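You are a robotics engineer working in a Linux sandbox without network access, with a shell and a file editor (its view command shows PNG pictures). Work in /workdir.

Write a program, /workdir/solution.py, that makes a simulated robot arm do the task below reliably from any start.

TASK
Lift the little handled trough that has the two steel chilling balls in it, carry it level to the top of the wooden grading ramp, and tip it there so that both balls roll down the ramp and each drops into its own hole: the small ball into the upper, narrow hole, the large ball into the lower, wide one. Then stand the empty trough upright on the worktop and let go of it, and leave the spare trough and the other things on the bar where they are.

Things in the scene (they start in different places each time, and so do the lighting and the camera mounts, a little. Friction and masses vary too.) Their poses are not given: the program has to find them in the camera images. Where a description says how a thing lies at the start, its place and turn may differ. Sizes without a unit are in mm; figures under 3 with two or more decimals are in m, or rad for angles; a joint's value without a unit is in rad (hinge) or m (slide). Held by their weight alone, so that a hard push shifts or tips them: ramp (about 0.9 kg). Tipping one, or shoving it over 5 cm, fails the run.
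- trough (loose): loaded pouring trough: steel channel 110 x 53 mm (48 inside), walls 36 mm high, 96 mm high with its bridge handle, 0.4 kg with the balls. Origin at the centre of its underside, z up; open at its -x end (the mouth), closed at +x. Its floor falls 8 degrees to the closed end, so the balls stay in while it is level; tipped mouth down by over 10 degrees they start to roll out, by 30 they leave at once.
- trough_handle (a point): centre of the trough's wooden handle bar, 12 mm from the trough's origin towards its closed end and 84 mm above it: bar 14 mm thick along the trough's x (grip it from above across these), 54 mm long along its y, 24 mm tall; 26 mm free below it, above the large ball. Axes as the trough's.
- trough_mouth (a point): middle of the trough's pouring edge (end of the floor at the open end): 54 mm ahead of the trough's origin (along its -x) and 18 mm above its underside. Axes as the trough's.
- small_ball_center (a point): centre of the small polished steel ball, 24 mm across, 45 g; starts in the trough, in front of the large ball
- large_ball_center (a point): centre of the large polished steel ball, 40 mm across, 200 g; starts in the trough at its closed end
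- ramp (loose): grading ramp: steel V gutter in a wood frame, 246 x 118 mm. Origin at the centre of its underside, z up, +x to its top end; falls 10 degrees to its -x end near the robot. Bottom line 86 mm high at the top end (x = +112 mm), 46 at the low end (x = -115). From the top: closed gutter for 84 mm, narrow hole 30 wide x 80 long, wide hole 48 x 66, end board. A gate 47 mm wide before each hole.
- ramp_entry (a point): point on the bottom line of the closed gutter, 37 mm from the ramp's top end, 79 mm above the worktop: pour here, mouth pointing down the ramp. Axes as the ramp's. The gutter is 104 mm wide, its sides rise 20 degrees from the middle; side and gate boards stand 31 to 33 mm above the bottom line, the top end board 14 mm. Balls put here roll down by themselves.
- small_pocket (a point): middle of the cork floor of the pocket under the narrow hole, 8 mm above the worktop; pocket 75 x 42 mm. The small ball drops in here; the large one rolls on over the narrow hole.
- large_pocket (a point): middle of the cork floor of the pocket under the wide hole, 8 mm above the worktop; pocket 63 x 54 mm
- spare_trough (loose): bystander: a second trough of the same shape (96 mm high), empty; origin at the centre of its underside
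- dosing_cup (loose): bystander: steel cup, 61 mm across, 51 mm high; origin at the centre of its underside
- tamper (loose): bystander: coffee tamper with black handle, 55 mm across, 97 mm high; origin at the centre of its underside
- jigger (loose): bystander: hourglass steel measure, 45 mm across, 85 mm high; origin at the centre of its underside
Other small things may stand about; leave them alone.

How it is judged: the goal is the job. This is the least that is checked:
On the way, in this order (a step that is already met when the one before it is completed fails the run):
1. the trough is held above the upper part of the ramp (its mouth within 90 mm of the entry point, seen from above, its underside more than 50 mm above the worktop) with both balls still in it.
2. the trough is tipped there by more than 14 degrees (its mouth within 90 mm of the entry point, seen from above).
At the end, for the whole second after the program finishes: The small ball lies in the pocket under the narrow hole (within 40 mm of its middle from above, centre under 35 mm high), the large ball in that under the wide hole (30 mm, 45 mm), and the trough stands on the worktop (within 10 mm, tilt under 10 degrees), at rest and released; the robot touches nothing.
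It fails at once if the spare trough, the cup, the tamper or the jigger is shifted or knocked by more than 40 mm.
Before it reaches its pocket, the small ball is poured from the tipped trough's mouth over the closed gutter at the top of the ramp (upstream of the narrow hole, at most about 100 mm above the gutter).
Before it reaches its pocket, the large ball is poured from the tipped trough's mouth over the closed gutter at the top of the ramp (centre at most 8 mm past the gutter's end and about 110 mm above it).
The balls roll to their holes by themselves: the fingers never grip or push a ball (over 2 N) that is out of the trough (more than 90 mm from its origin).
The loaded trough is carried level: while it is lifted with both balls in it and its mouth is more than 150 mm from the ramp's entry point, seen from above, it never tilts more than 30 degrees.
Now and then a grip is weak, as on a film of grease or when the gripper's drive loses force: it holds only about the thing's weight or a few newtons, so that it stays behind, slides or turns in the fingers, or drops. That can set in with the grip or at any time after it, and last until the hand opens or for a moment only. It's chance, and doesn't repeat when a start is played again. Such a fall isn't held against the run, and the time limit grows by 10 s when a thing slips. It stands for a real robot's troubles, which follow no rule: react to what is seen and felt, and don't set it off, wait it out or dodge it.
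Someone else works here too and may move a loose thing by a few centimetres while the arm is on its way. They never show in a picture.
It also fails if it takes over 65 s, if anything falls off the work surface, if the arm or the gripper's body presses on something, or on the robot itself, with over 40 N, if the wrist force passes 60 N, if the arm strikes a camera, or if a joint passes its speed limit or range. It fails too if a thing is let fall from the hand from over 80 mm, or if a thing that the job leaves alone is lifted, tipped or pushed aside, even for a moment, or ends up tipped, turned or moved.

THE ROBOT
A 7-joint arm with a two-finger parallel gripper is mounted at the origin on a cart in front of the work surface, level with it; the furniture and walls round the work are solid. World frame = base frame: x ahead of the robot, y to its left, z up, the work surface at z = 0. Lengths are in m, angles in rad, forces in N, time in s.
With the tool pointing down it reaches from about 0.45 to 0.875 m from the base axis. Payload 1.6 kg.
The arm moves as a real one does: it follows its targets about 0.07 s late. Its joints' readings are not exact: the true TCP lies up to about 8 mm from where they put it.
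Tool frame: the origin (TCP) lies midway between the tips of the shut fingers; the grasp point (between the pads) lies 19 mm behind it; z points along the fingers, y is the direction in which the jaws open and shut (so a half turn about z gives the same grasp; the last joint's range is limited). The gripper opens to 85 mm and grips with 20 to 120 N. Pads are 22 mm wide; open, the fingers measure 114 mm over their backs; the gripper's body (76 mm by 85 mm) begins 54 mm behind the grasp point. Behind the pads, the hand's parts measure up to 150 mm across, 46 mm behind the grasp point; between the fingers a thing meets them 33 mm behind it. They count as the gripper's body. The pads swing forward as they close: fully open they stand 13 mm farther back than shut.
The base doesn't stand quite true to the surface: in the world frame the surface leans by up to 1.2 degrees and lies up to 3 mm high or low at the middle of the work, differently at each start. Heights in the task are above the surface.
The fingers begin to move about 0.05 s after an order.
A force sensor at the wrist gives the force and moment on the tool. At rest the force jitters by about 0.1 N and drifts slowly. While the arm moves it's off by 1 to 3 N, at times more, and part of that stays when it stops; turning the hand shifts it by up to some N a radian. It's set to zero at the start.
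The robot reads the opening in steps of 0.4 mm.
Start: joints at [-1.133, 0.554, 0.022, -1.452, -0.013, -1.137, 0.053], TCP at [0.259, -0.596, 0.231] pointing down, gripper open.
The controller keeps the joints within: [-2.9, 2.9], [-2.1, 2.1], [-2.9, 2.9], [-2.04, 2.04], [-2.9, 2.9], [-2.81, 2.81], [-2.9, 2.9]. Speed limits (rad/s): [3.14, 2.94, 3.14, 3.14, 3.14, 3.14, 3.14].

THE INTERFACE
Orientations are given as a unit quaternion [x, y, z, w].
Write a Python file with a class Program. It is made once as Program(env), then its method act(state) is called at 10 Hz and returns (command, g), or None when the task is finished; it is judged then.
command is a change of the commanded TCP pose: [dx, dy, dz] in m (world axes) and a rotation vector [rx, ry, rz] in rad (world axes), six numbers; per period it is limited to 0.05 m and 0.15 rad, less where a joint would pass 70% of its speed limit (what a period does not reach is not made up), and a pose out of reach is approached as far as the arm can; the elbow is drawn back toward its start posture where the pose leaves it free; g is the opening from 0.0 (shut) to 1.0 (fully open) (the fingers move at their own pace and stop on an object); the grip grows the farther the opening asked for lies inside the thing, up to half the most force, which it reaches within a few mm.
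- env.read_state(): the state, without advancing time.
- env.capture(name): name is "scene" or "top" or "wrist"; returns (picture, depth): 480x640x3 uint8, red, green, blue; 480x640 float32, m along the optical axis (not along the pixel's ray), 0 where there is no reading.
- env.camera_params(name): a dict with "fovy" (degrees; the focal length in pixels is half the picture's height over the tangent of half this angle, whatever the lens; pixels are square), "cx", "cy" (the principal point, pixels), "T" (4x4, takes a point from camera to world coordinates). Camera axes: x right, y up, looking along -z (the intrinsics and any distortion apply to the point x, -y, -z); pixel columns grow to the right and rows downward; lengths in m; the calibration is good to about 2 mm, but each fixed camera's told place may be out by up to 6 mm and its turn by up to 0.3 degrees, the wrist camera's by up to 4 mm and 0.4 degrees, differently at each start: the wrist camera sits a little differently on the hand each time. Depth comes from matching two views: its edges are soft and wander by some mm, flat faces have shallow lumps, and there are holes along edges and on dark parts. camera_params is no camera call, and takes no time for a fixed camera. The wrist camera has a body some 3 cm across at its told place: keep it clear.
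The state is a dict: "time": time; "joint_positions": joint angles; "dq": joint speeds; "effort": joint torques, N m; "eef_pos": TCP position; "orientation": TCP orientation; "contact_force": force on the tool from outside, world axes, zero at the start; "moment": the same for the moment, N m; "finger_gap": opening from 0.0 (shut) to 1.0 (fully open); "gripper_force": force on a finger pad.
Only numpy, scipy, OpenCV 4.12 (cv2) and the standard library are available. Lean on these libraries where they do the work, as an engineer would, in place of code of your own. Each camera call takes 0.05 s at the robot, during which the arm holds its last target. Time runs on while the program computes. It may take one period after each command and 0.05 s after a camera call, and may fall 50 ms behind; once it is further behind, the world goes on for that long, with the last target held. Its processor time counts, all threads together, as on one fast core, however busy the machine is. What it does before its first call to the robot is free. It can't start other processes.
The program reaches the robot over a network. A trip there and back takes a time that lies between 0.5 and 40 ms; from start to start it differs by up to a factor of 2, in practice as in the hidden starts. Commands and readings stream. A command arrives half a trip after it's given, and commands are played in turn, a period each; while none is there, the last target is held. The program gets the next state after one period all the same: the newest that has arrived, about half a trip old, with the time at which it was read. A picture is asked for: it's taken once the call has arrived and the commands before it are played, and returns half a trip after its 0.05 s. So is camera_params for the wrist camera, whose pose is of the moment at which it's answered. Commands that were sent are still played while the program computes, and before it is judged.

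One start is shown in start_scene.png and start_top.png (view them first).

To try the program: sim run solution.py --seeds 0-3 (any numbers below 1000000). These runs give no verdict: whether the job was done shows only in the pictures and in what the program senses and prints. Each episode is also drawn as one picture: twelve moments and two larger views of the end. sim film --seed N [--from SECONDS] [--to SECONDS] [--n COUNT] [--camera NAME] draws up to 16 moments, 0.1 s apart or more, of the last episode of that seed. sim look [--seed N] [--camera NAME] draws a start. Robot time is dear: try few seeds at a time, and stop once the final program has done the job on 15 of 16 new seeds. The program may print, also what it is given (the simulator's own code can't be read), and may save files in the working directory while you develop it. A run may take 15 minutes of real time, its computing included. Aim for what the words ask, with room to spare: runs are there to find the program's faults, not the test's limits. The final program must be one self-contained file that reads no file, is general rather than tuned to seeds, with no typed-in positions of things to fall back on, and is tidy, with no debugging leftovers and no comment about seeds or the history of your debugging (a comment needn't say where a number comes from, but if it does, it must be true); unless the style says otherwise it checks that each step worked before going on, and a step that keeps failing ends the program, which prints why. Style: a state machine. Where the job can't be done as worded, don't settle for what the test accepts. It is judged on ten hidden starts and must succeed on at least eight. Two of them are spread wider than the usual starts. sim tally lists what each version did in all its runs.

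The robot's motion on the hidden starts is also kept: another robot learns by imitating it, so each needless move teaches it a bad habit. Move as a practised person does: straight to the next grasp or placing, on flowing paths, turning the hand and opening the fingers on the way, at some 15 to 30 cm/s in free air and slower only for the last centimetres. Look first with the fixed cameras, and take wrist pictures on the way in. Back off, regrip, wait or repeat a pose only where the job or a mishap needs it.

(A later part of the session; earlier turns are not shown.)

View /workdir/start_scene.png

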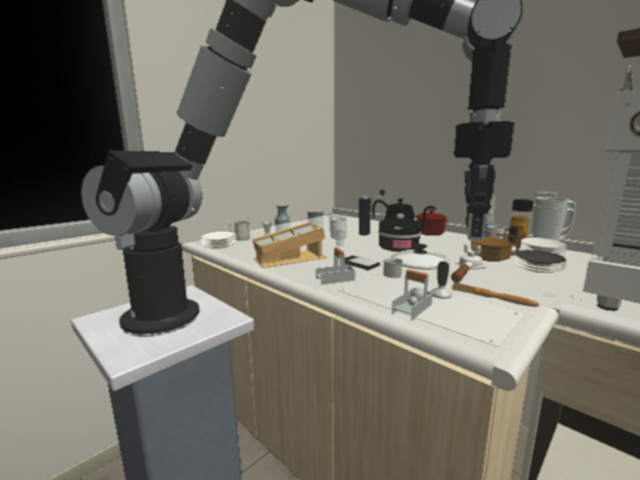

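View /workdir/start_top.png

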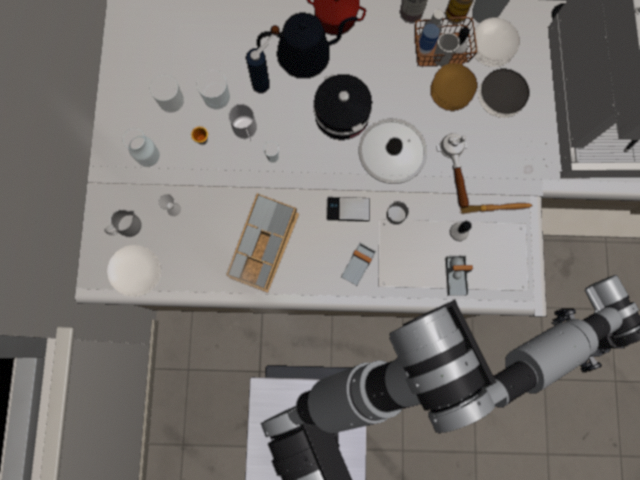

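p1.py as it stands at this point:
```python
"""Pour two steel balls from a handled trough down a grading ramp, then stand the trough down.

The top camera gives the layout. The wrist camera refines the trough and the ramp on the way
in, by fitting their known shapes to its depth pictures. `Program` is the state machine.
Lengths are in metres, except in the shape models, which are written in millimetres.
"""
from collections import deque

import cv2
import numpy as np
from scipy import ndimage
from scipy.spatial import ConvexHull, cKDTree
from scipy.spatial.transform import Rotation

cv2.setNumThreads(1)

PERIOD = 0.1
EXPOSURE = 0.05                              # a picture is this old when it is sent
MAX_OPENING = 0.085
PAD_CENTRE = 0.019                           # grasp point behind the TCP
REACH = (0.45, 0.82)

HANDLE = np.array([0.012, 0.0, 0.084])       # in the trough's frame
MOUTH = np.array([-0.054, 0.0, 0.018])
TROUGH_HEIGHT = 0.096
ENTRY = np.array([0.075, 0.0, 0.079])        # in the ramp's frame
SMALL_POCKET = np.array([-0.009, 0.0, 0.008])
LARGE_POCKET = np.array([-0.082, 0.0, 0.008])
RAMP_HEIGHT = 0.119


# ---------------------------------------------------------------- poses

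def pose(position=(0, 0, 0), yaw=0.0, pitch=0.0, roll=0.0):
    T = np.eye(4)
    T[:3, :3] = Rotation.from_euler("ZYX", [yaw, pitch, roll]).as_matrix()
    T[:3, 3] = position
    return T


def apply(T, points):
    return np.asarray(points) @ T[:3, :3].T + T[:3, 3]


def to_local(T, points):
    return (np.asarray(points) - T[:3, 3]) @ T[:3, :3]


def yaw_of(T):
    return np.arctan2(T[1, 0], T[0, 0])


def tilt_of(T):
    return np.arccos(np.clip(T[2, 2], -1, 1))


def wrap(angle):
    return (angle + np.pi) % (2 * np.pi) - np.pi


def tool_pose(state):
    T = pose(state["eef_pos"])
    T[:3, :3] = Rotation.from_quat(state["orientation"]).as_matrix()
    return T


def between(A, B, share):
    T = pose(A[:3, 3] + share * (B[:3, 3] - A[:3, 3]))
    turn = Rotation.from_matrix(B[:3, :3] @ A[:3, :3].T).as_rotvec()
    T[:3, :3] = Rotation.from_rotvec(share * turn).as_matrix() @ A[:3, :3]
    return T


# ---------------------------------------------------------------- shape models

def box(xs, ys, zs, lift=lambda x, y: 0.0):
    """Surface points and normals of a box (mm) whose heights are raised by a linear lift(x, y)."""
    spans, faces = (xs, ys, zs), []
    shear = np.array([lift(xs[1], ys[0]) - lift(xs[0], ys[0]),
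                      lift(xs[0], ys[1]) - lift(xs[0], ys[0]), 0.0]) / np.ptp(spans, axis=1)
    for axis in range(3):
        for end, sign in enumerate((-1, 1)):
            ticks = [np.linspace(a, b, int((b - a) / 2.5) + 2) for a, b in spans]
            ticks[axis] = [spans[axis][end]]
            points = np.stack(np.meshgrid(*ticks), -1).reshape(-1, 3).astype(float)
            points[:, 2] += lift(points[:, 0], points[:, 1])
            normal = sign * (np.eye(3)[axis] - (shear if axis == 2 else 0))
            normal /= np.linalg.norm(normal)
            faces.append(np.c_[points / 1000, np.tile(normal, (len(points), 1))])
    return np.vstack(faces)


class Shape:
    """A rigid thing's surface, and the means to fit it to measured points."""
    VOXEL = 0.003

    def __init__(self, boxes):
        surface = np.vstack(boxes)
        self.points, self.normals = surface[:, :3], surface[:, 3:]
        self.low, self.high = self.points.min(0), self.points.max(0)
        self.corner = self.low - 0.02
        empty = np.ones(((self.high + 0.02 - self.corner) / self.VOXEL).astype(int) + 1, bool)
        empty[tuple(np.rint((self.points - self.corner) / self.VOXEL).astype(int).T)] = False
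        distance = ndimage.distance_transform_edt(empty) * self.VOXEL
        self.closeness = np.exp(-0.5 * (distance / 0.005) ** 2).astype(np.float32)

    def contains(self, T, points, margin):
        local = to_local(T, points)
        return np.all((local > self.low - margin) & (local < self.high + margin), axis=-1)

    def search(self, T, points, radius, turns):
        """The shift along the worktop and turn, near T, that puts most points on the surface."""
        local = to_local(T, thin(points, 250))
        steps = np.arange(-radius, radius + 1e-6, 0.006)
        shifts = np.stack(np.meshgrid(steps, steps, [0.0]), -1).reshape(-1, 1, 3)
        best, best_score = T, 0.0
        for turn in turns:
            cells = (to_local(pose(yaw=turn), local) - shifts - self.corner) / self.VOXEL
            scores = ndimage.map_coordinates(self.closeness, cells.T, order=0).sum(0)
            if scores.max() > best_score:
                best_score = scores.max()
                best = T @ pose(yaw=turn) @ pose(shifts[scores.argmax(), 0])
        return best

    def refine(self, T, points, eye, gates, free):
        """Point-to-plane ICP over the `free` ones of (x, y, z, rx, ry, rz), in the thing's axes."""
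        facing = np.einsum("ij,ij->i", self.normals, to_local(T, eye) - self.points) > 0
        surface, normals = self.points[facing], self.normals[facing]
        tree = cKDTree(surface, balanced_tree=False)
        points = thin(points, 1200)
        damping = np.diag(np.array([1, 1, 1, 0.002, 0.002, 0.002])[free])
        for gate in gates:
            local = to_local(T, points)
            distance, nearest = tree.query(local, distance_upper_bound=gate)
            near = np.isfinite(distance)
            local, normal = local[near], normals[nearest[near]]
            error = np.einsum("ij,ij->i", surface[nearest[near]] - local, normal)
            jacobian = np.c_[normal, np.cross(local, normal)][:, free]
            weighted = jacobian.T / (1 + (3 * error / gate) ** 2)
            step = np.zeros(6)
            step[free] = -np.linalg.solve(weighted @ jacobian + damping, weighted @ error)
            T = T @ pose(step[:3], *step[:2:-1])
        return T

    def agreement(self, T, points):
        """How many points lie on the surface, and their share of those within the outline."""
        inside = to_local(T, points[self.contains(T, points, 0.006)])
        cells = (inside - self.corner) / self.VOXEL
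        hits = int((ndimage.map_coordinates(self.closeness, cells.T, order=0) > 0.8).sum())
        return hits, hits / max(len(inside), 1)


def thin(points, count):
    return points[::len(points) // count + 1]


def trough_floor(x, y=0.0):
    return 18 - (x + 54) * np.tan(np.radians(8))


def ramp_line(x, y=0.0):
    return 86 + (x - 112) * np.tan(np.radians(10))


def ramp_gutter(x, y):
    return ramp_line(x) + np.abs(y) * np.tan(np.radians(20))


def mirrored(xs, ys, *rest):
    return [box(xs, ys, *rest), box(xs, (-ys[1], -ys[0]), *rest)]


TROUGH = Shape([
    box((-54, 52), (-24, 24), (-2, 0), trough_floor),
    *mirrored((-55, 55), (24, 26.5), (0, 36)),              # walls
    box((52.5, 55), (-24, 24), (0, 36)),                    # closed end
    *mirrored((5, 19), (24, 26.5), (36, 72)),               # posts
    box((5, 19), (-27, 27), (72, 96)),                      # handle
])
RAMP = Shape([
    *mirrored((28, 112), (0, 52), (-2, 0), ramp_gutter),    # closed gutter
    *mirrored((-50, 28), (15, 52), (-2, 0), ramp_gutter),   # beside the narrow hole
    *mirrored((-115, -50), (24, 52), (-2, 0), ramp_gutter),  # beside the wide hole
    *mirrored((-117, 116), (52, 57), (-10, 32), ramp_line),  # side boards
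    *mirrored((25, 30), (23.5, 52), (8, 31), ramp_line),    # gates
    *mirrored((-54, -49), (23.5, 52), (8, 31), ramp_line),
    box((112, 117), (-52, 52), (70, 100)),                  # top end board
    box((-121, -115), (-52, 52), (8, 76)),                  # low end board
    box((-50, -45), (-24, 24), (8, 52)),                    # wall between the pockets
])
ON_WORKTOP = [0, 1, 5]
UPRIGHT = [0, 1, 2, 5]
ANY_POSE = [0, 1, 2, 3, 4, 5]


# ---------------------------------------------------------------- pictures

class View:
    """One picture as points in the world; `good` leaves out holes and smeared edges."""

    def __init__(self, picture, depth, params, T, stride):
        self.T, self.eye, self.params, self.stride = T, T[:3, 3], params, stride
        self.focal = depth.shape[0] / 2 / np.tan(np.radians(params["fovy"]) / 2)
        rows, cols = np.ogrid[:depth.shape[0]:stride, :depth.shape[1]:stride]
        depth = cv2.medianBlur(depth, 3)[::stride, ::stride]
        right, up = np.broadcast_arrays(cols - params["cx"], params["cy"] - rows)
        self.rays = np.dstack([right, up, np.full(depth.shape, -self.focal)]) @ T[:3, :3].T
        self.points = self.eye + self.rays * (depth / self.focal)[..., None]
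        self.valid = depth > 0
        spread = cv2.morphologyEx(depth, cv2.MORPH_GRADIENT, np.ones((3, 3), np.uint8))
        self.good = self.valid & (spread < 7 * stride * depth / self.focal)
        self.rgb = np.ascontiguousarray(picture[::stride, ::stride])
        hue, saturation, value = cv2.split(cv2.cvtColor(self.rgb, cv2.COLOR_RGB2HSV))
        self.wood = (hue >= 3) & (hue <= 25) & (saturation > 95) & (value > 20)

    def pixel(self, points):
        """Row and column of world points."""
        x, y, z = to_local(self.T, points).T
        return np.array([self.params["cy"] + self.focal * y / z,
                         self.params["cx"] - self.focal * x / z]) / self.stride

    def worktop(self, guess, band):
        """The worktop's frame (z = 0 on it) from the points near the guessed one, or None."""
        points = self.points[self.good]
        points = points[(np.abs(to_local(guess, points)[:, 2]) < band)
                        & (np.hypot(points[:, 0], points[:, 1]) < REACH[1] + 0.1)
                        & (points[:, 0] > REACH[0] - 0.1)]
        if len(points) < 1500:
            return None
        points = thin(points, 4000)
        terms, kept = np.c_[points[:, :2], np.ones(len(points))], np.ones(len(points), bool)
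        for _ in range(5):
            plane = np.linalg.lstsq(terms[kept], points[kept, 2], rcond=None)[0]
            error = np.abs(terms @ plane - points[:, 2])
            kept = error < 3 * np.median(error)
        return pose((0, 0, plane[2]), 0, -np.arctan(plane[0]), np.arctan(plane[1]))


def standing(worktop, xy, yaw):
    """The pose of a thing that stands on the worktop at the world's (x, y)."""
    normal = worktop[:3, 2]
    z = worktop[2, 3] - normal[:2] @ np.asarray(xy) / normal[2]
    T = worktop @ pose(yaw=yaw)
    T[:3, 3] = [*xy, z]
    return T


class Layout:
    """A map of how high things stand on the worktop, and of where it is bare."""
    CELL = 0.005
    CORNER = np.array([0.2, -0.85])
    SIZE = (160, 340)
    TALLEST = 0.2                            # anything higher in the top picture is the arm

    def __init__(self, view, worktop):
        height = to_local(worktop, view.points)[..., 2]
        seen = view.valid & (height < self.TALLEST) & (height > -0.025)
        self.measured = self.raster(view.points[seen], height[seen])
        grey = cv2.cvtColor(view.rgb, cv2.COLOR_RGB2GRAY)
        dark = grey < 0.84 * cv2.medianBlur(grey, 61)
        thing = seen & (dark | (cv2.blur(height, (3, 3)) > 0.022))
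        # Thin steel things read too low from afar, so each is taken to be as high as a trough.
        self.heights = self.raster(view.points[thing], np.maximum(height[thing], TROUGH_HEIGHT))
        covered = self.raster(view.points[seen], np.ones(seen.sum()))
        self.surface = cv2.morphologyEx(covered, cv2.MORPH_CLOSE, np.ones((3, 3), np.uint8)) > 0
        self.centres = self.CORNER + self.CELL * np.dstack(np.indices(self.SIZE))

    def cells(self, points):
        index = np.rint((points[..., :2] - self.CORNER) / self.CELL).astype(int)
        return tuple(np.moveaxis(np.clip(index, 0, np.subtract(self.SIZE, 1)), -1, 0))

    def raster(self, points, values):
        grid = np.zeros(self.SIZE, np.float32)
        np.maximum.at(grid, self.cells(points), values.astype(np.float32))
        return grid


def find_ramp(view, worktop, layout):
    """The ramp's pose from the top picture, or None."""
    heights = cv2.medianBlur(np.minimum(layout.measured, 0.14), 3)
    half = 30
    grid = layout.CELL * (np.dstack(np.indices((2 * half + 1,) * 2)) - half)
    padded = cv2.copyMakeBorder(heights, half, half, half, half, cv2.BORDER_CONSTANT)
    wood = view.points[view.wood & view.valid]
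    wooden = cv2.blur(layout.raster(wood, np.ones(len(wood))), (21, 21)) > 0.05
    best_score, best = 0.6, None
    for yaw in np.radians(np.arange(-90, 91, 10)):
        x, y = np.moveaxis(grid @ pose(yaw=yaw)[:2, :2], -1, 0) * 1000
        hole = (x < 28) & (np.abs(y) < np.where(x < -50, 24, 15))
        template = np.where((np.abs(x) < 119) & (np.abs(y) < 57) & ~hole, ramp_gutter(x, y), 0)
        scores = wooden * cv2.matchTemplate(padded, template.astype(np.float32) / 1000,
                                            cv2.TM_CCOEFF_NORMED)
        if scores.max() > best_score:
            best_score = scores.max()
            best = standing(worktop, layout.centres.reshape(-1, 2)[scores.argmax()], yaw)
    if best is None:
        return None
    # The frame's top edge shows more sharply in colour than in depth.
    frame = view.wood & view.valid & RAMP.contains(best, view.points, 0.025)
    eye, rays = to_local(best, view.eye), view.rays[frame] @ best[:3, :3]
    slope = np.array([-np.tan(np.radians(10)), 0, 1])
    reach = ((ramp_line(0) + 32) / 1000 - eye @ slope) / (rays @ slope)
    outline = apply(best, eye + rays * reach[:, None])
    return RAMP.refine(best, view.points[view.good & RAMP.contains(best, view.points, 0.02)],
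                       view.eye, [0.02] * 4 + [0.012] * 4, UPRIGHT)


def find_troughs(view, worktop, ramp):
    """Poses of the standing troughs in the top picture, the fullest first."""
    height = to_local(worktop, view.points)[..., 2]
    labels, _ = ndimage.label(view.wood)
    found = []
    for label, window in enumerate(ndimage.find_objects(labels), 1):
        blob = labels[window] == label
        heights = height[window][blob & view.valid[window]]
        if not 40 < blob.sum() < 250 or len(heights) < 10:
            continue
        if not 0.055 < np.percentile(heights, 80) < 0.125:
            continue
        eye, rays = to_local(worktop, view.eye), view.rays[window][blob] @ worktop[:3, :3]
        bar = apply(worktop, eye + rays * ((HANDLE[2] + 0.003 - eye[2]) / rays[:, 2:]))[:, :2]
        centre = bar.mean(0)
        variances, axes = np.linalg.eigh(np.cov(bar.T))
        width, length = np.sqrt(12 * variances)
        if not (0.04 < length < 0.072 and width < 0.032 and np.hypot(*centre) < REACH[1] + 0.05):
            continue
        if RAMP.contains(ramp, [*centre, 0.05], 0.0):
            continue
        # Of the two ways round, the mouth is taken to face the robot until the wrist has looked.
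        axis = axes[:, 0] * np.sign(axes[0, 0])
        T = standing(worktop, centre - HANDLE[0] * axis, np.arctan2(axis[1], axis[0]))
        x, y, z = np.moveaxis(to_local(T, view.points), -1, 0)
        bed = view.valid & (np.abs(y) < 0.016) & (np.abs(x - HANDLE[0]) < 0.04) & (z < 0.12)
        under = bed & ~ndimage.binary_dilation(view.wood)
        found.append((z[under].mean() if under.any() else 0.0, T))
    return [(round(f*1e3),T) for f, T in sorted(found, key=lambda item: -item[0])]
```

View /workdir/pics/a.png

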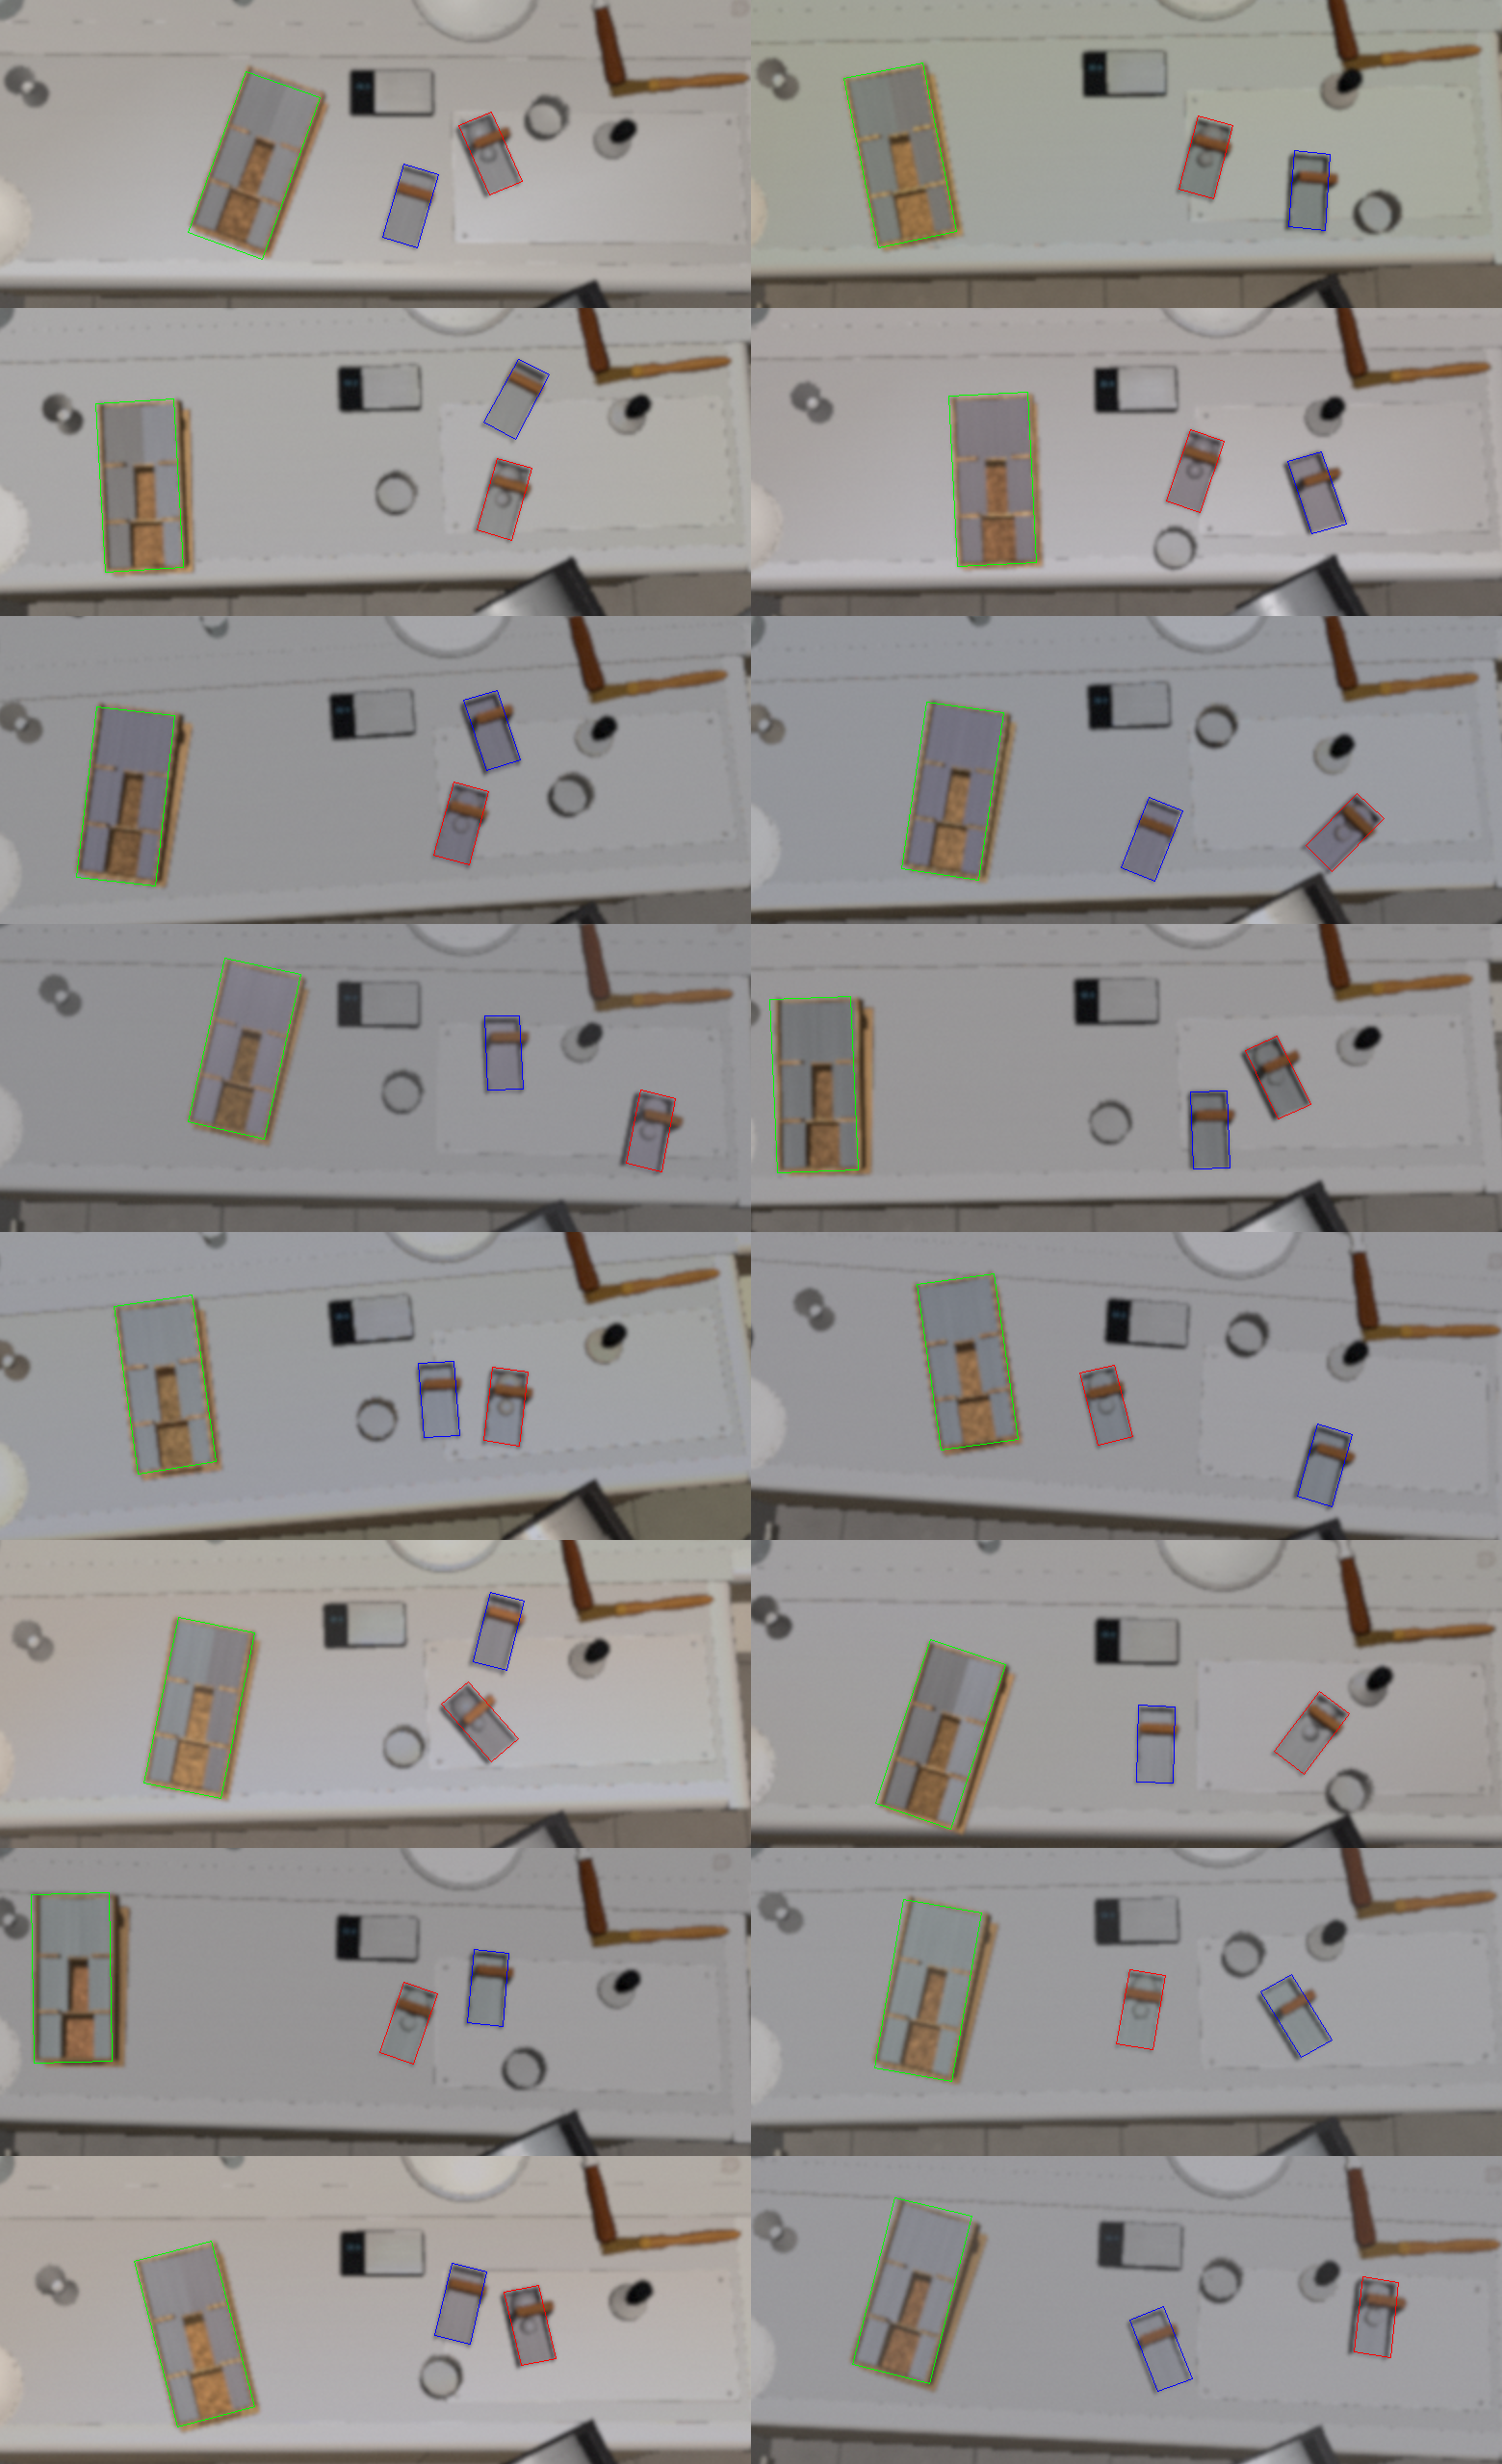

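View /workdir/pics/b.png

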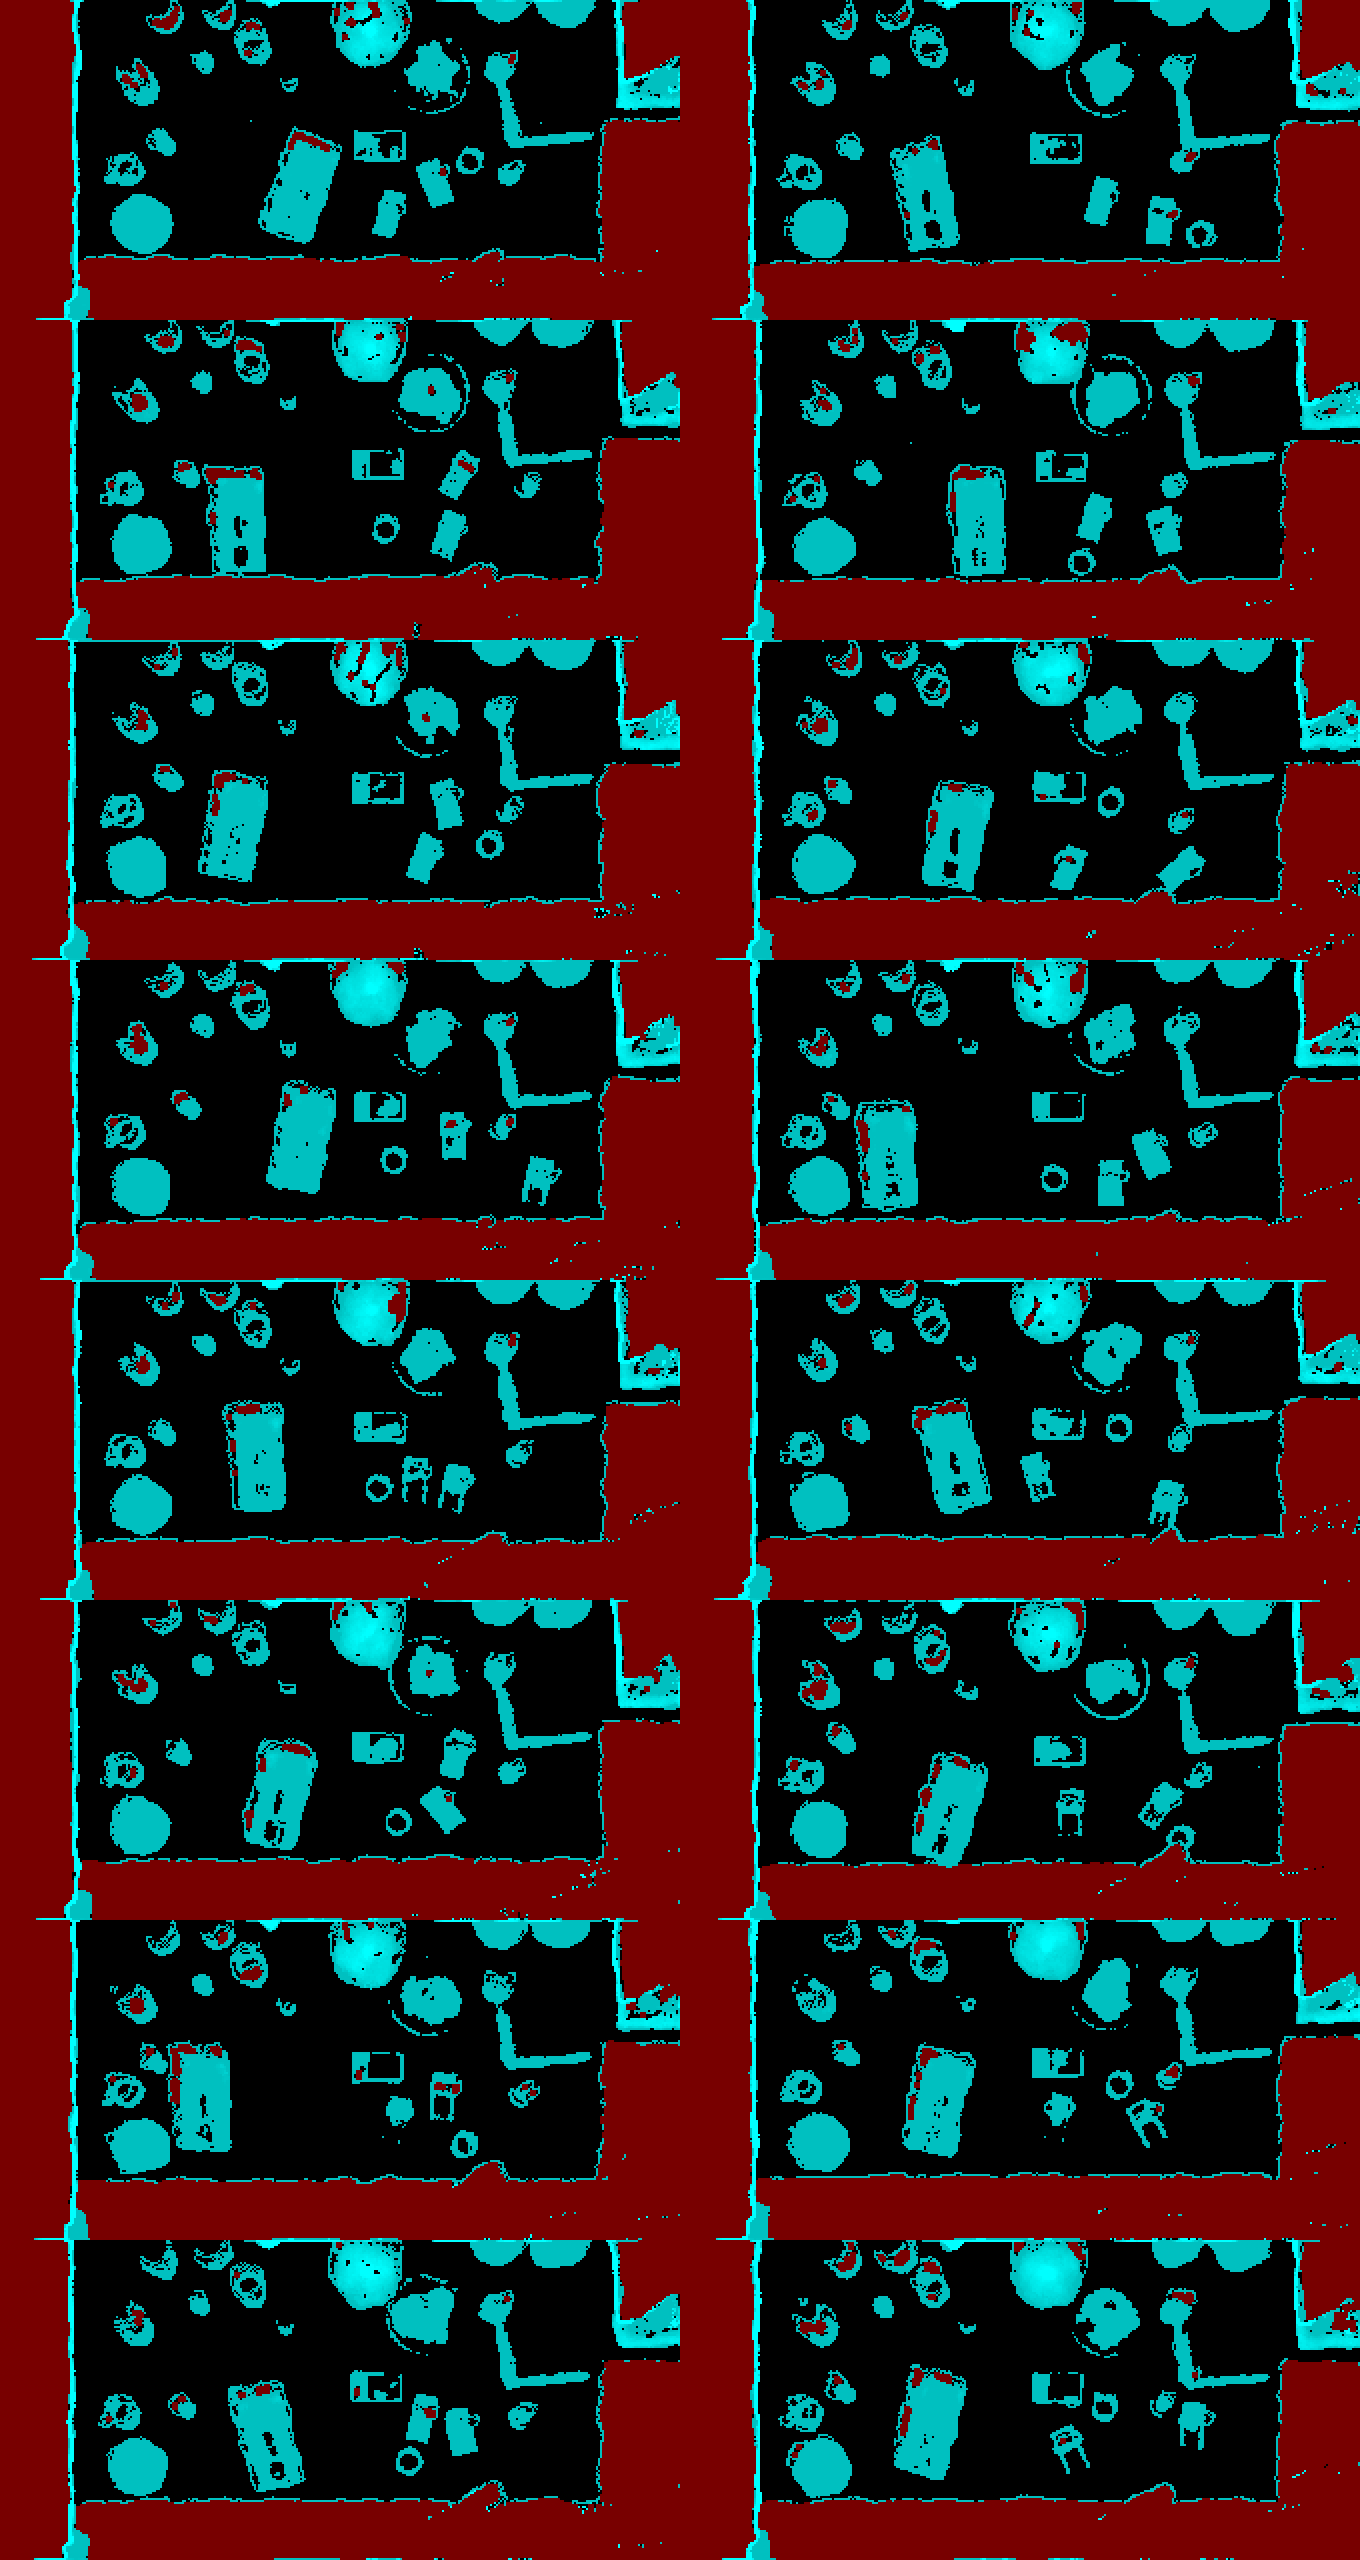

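```bash
cd /workdir; cat > t2.py <<'E'
from p1 import *
import pickle,time,glob,cProfile,pstats
for f in sorted(glob.glob('data/s??.pkl')):
    rgb,dep,c=pickle.load(open(f,'rb'))['top']; pr=cProfile.Profile(); pr.enable()
    v=View(rgb,dep,c,c['T'],1); w=v.worktop(pose(),.03); L=Layout(v,w); r=find_ramp(v,w,L); tr=find_troughs(v,w,r); pr.disable()
    g=cv2.cvtColor(rgb,cv2.COLOR_RGB2GRAY).astype('f4'); o=[]
    def samp(im,T,xs,ys,z):
        p=np.stack(np.meshgrid(np.arange(*xs,2),np.arange(*ys,2),[z]),-1).reshape(-1,3)/1e3
        return ndimage.map_coordinates(im,v.pixel(apply(T,p)),order=0)
    h=to_local(w,v.points)[...,2]; h[~v.valid]=np.nan
    for s,T in tr:
        wd=samp(ndimage.binary_dilation(v.wood).astype('u1'),T,(-18,4),(-14,15),20)>0
        a=samp(g,T,(-18,4),(-14,15),20)[~wd]
        hb=samp(h,T,(28,48),(-12,13),42); wb=samp(v.wood.astype('u1'),T,(28,48),(-12,13),42)>0
        o.append((s,round(float(a.std()/a.mean())*1e3),round(np.nanmedian(hb[~wb])*1e3),round(np.nanmedian(samp(h,T,(-50,-20),(-14,15),14))*1e3)))
    print(f,o)
pstats.Stats(pr).sort_stats('tottime').print_stats(10)
log,pics=pickle.load(open('data/ex.pkl','rb'))
X=np.linalg.inv(tool_pose(pics[4][4]))@pics[4][2]['T']
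def sh(T): return (T[:3,3]*1e3).round(1),Rotation.from_matrix(T[:3,:3]).as_euler('ZYX',True).round(1)
for i in (2,3,4,6,7,8,9):
    n,(rgb,dep),c,a,b,d=pics[i]; t=time.process_time(); H=tool_pose(a)
    v=View(rgb,dep,c,H@X,3); w=v.worktop(pose(),.02); t1=time.process_time()
    P=v.points[v.good&(to_local(H,v.points)[...,2]>.004)]; P=P[to_local(w,P)[:,2]>.008]
    S,G=(TROUGH,standing(w,(.55,-.26),.3)) if i<8 else (RAMP,standing(w,(.53,.07),-.2))
    P=P[S.contains(G,P,.05)]
    T=S.search(G,P,.048,np.radians(np.arange(-24,25,8))); t2=time.process_time()
    T=S.refine(T,P[S.contains(T,P,.012)],v.eye,[.01]*3+[.005]*4,UPRIGHT)
    print(i,sh(T),S.agreement(T,P),np.round([t1-t,t2-t1,time.process_time()-t2],3), sh(S.refine(T,P[S.contains(T,P,.012)],v.eye,[.005]*6,ANY_POSE)))
E
python3 t2.py
```

```text
data/s00.pkl [(27, 88, 42, 18), (20, 9, 24, 15)]
data/s01.pkl [(32, 107, 54, 15), (15, 9, 18, 12)]
data/s02.pkl [(28, 80, 46, 15), (17, 6, 34, 19)]
data/s03.pkl [(28, 90, 42, 14), (15, 9, 13, 14)]
data/s04.pkl [(27, 54, 34, 14), (19, 13, 18, 16)]
data/s05.pkl [(25, 80, 36, 11), (15, 11, 18, 13)]
data/s06.pkl [(29, 67, 51, 13), (21, 11, 16, 9)]
data/s07.pkl [(27, 59, 41, 17), (15, 16, 5, 11)]
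data/s08.pkl [(29, 72, 44, 17), (19, 8, 19, 16)]
data/s09.pkl [(25, 70, 33, 17), (21, 10, 23, 16)]
data/s10.pkl [(28, 65, 35, 15), (19, 12, 19, 15)]
data/s11.pkl [(23, 112, 30, 14), (21, 12, 8, 12)]
data/s12.pkl [(24, 75, 45, 16), (19, 13, 12, 16)]
data/s13.pkl [(34, 62, 43, 18), (20, 8, 16, 15)]
data/s14.pkl [(29, 72, 59, 14), (19, 9, 13, 17)]
data/s15.pkl [(30, 75, 51, 12), (16, 9, 6, 13)]
         4224 function calls in 0.117 seconds

   Ordered by: internal time
   List reduced from 225 to 10 due to restriction <10>

   ncalls  tottime  percall  cumtime  percall filename:lineno(function)
       19    0.017    0.001    0.017    0.001 {matchTemplate}
       21    0.015    0.001    0.015    0.001 /workdir/p1.py:45(to_local)
      138    0.009    0.000    0.009    0.000 {method 'reduce' of 'numpy.ufunc' objects}
        1    0.009    0.009    0.032    0.032 /workdir/p1.py:255(__init__)
        4    0.008    0.002    0.008    0.002 {method 'at' of 'numpy.ufunc' objects}
        1    0.008    0.008    0.011    0.011 /workdir/p1.py:125(refine)
        1    0.007    0.007    0.011    0.011 /workdir/p1.py:222(worktop)
        4    0.006    0.002    0.019    0.005 /workdir/p1.py:107(contains)
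        1    0.006    0.006    0.007    0.007 /workdir/p1.py:201(__init__)
        3    0.005    0.002    0.005    0.002 {medianBlur}


2 (array([ 520.8, -227.2,   -3.6]), array([36.6, -0.1,  0.9])) (490, 0.8126036484245439) [0.004 0.014 0.005] (array([ 524.3, -227.6,   -3.5]), array([32.7, -0.9,  2.3]))
3 (array([ 529. , -235.4,   -4.3]), array([22.5,  0.3,  0.8])) (760, 0.8888888888888888) [0.005 0.016 0.006] (array([ 529.3, -235.1,   -4.3]), array([22.7,  0. ,  0.9]))
4 (array([ 527.5, -232.2,   -4.2]), array([26.5,  0.3,  0.7])) (907, 0.8696069031639502) [0.004 0.015 0.006] (array([ 528. , -232.2,   -4.1]), array([24.1,  0. ,  1.6]))
6 (array([ 527.3, -231.3,   -4.1]), array([22.2,  0.4,  0.7])) (974, 0.8790613718411552) [0.004 0.017 0.007] (array([ 527.4, -231. ,   -4. ]), array([22. ,  0.1,  1.1]))
7 (array([ 529.3, -237. ,   -3.9]), array([22.3,  0.4,  0.5])) (1463, 0.914375) [0.004 0.015 0.005] (array([ 529.7, -236.6,   -3.8]), array([22.8, -0. ,  0.8]))
8 (array([ 5.105e+02,  9.090e+01, -3.000e-01]), array([-19.6,   0.6,   0.4])) (6010, 0.9475011824058017) [0.004 0.018 0.008] (array([ 5.104e+02,  9.050e+01, -4.000e-01]), array([-19.6,   0.5,   0.2]))
9 (array([ 5.115e+02,  8.940e+01, -3.000e-01]), array([-19.4,   0.6,   0.3])) (4730, 0.934044233807267) [0.004 0.018 0.008] (array([ 5.113e+02,  8.920e+01, -3.000e-01]), array([-19.4,   0.6,   0.3]))
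```

```bash
cd /workdir; python3 - <<'E'
s=open('p1.py').read()
s=s.replace('''            error = np.einsum("ij,ij->i", surface[nearest[near]] - local, normal)
''','''            offset = surface[nearest[near]] - local
            # A point past a face's edge is drawn to that edge, not to the face's plane.
            beyond = np.linalg.norm(np.cross(offset, normal), axis=1) > 0.0018
            normal[beyond] = offset[beyond] / distance[near][beyond, None]
            error = np.einsum("ij,ij->i", offset, normal)
''').replace("[1, 1, 1, 0.002, 0.002, 0.002]","[0.5, 0.5, 0.5, 0.0005, 0.0005, 0.0005]")
open('p1.py','w').write(s)
E
sed -i 's/\[.01\]\*3+\[.005\]\*4/[.012]*5+[.006]*5/' t2.py; python3 t2.py | tail -7;  sed -i 's/spread < 7/spread < 10/' p1.py; python3 t2.py | tail -7
```

```text
2 (array([ 516.7, -225.3,   -3.3]), array([42.6, -0.2,  0.9])) (497, 0.8438030560271647) [0.005 0.015 0.007] (array([ 518.8, -224.3,   -2.9]), array([40.7, -1.5,  3.7]))
3 (array([ 529. , -235.3,   -4.3]), array([22.8,  0.3,  0.8])) (760, 0.8888888888888888) [0.004 0.017 0.01 ] (array([ 529.3, -235. ,   -4.3]), array([22.5, -0. ,  0.9]))
4 (array([ 529.4, -236.1,   -4.2]), array([22.3,  0.4,  0.7])) (911, 0.8734419942473634) [0.004 0.017 0.011] (array([ 530.1, -236.7,   -4.2]), array([22.4,  0. ,  1.2]))
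6 (array([ 527.3, -231.6,   -4.1]), array([22.1,  0.4,  0.7])) (974, 0.8790613718411552) [0.004 0.017 0.011] (array([ 527.5, -231.2,   -4. ]), array([22.1,  0.1,  1.1]))
7 (array([ 529.3, -237.1,   -3.9]), array([22.1,  0.4,  0.5])) (1463, 0.914375) [0.004 0.017 0.009] (array([ 529.7, -236.6,   -3.8]), array([22.8, -0. ,  0.8]))
8 (array([ 5.105e+02,  9.090e+01, -3.000e-01]), array([-19.6,   0.6,   0.4])) (6010, 0.9475011824058017) [0.004 0.02  0.012] (array([ 5.104e+02,  9.050e+01, -4.000e-01]), array([-19.6,   0.5,   0.2]))
9 (array([ 5.115e+02,  8.930e+01, -4.000e-01]), array([-19.4,   0.6,   0.3])) (4730, 0.934044233807267) [0.004 0.019 0.012] (array([ 5.113e+02,  8.920e+01, -3.000e-01]), array([-19.4,   0.6,   0.3]))
2 (array([ 529.6, -252.5,   -4.4]), array([-12.8,   0.6,   0.6])) (587, 0.7653194263363755) [0.005 0.019 0.01 ] (array([ 530.3, -254.9,   -3.9]), array([-14.8,  -0.8,  -3.3]))
3 (array([ 528.5, -234.3,   -4.3]), array([23. ,  0.3,  0.8])) (887, 0.8645224171539961) [0.004 0.018 0.012] (array([ 528.8, -234. ,   -4.2]), array([23.2, -0.1,  0.8]))
4 (array([ 528.9, -236. ,   -4.1]), array([22.7,  0.3,  0.7])) (1048, 0.8458434221146085) [0.004 0.018 0.009] (array([ 529.5, -235.6,   -4.1]), array([22.9,  0. ,  1.2]))
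6 (array([ 529.5, -237. ,   -4.2]), array([21.9,  0.4,  0.7])) (1146, 0.8590704647676162) [0.004 0.021 0.008] (array([ 529.6, -236.3,   -4.1]), array([21.9,  0.1,  0.7]))
7 (array([ 529. , -236.5,   -3.9]), array([22.5,  0.4,  0.5])) (1645, 0.8915989159891599) [0.004 0.019 0.01 ] (array([ 529.7, -236.2,   -3.8]), array([22.4, -0.1,  0.7]))
8 (array([ 5.106e+02,  9.080e+01, -3.000e-01]), array([-19.4,   0.6,   0.4])) (6404, 0.9462174940898345) [0.005 0.022 0.013] (array([ 5.106e+02,  9.070e+01, -4.000e-01]), array([-19.4,   0.5,   0.3]))
9 (array([ 5.116e+02,  8.940e+01, -3.000e-01]), array([-19.2,   0.6,   0.3])) (5025, 0.9274640088593576) [0.005 0.022 0.013] (array([ 5.116e+02,  8.960e+01, -3.000e-01]), array([-19.3,   0.6,   0.4]))
```

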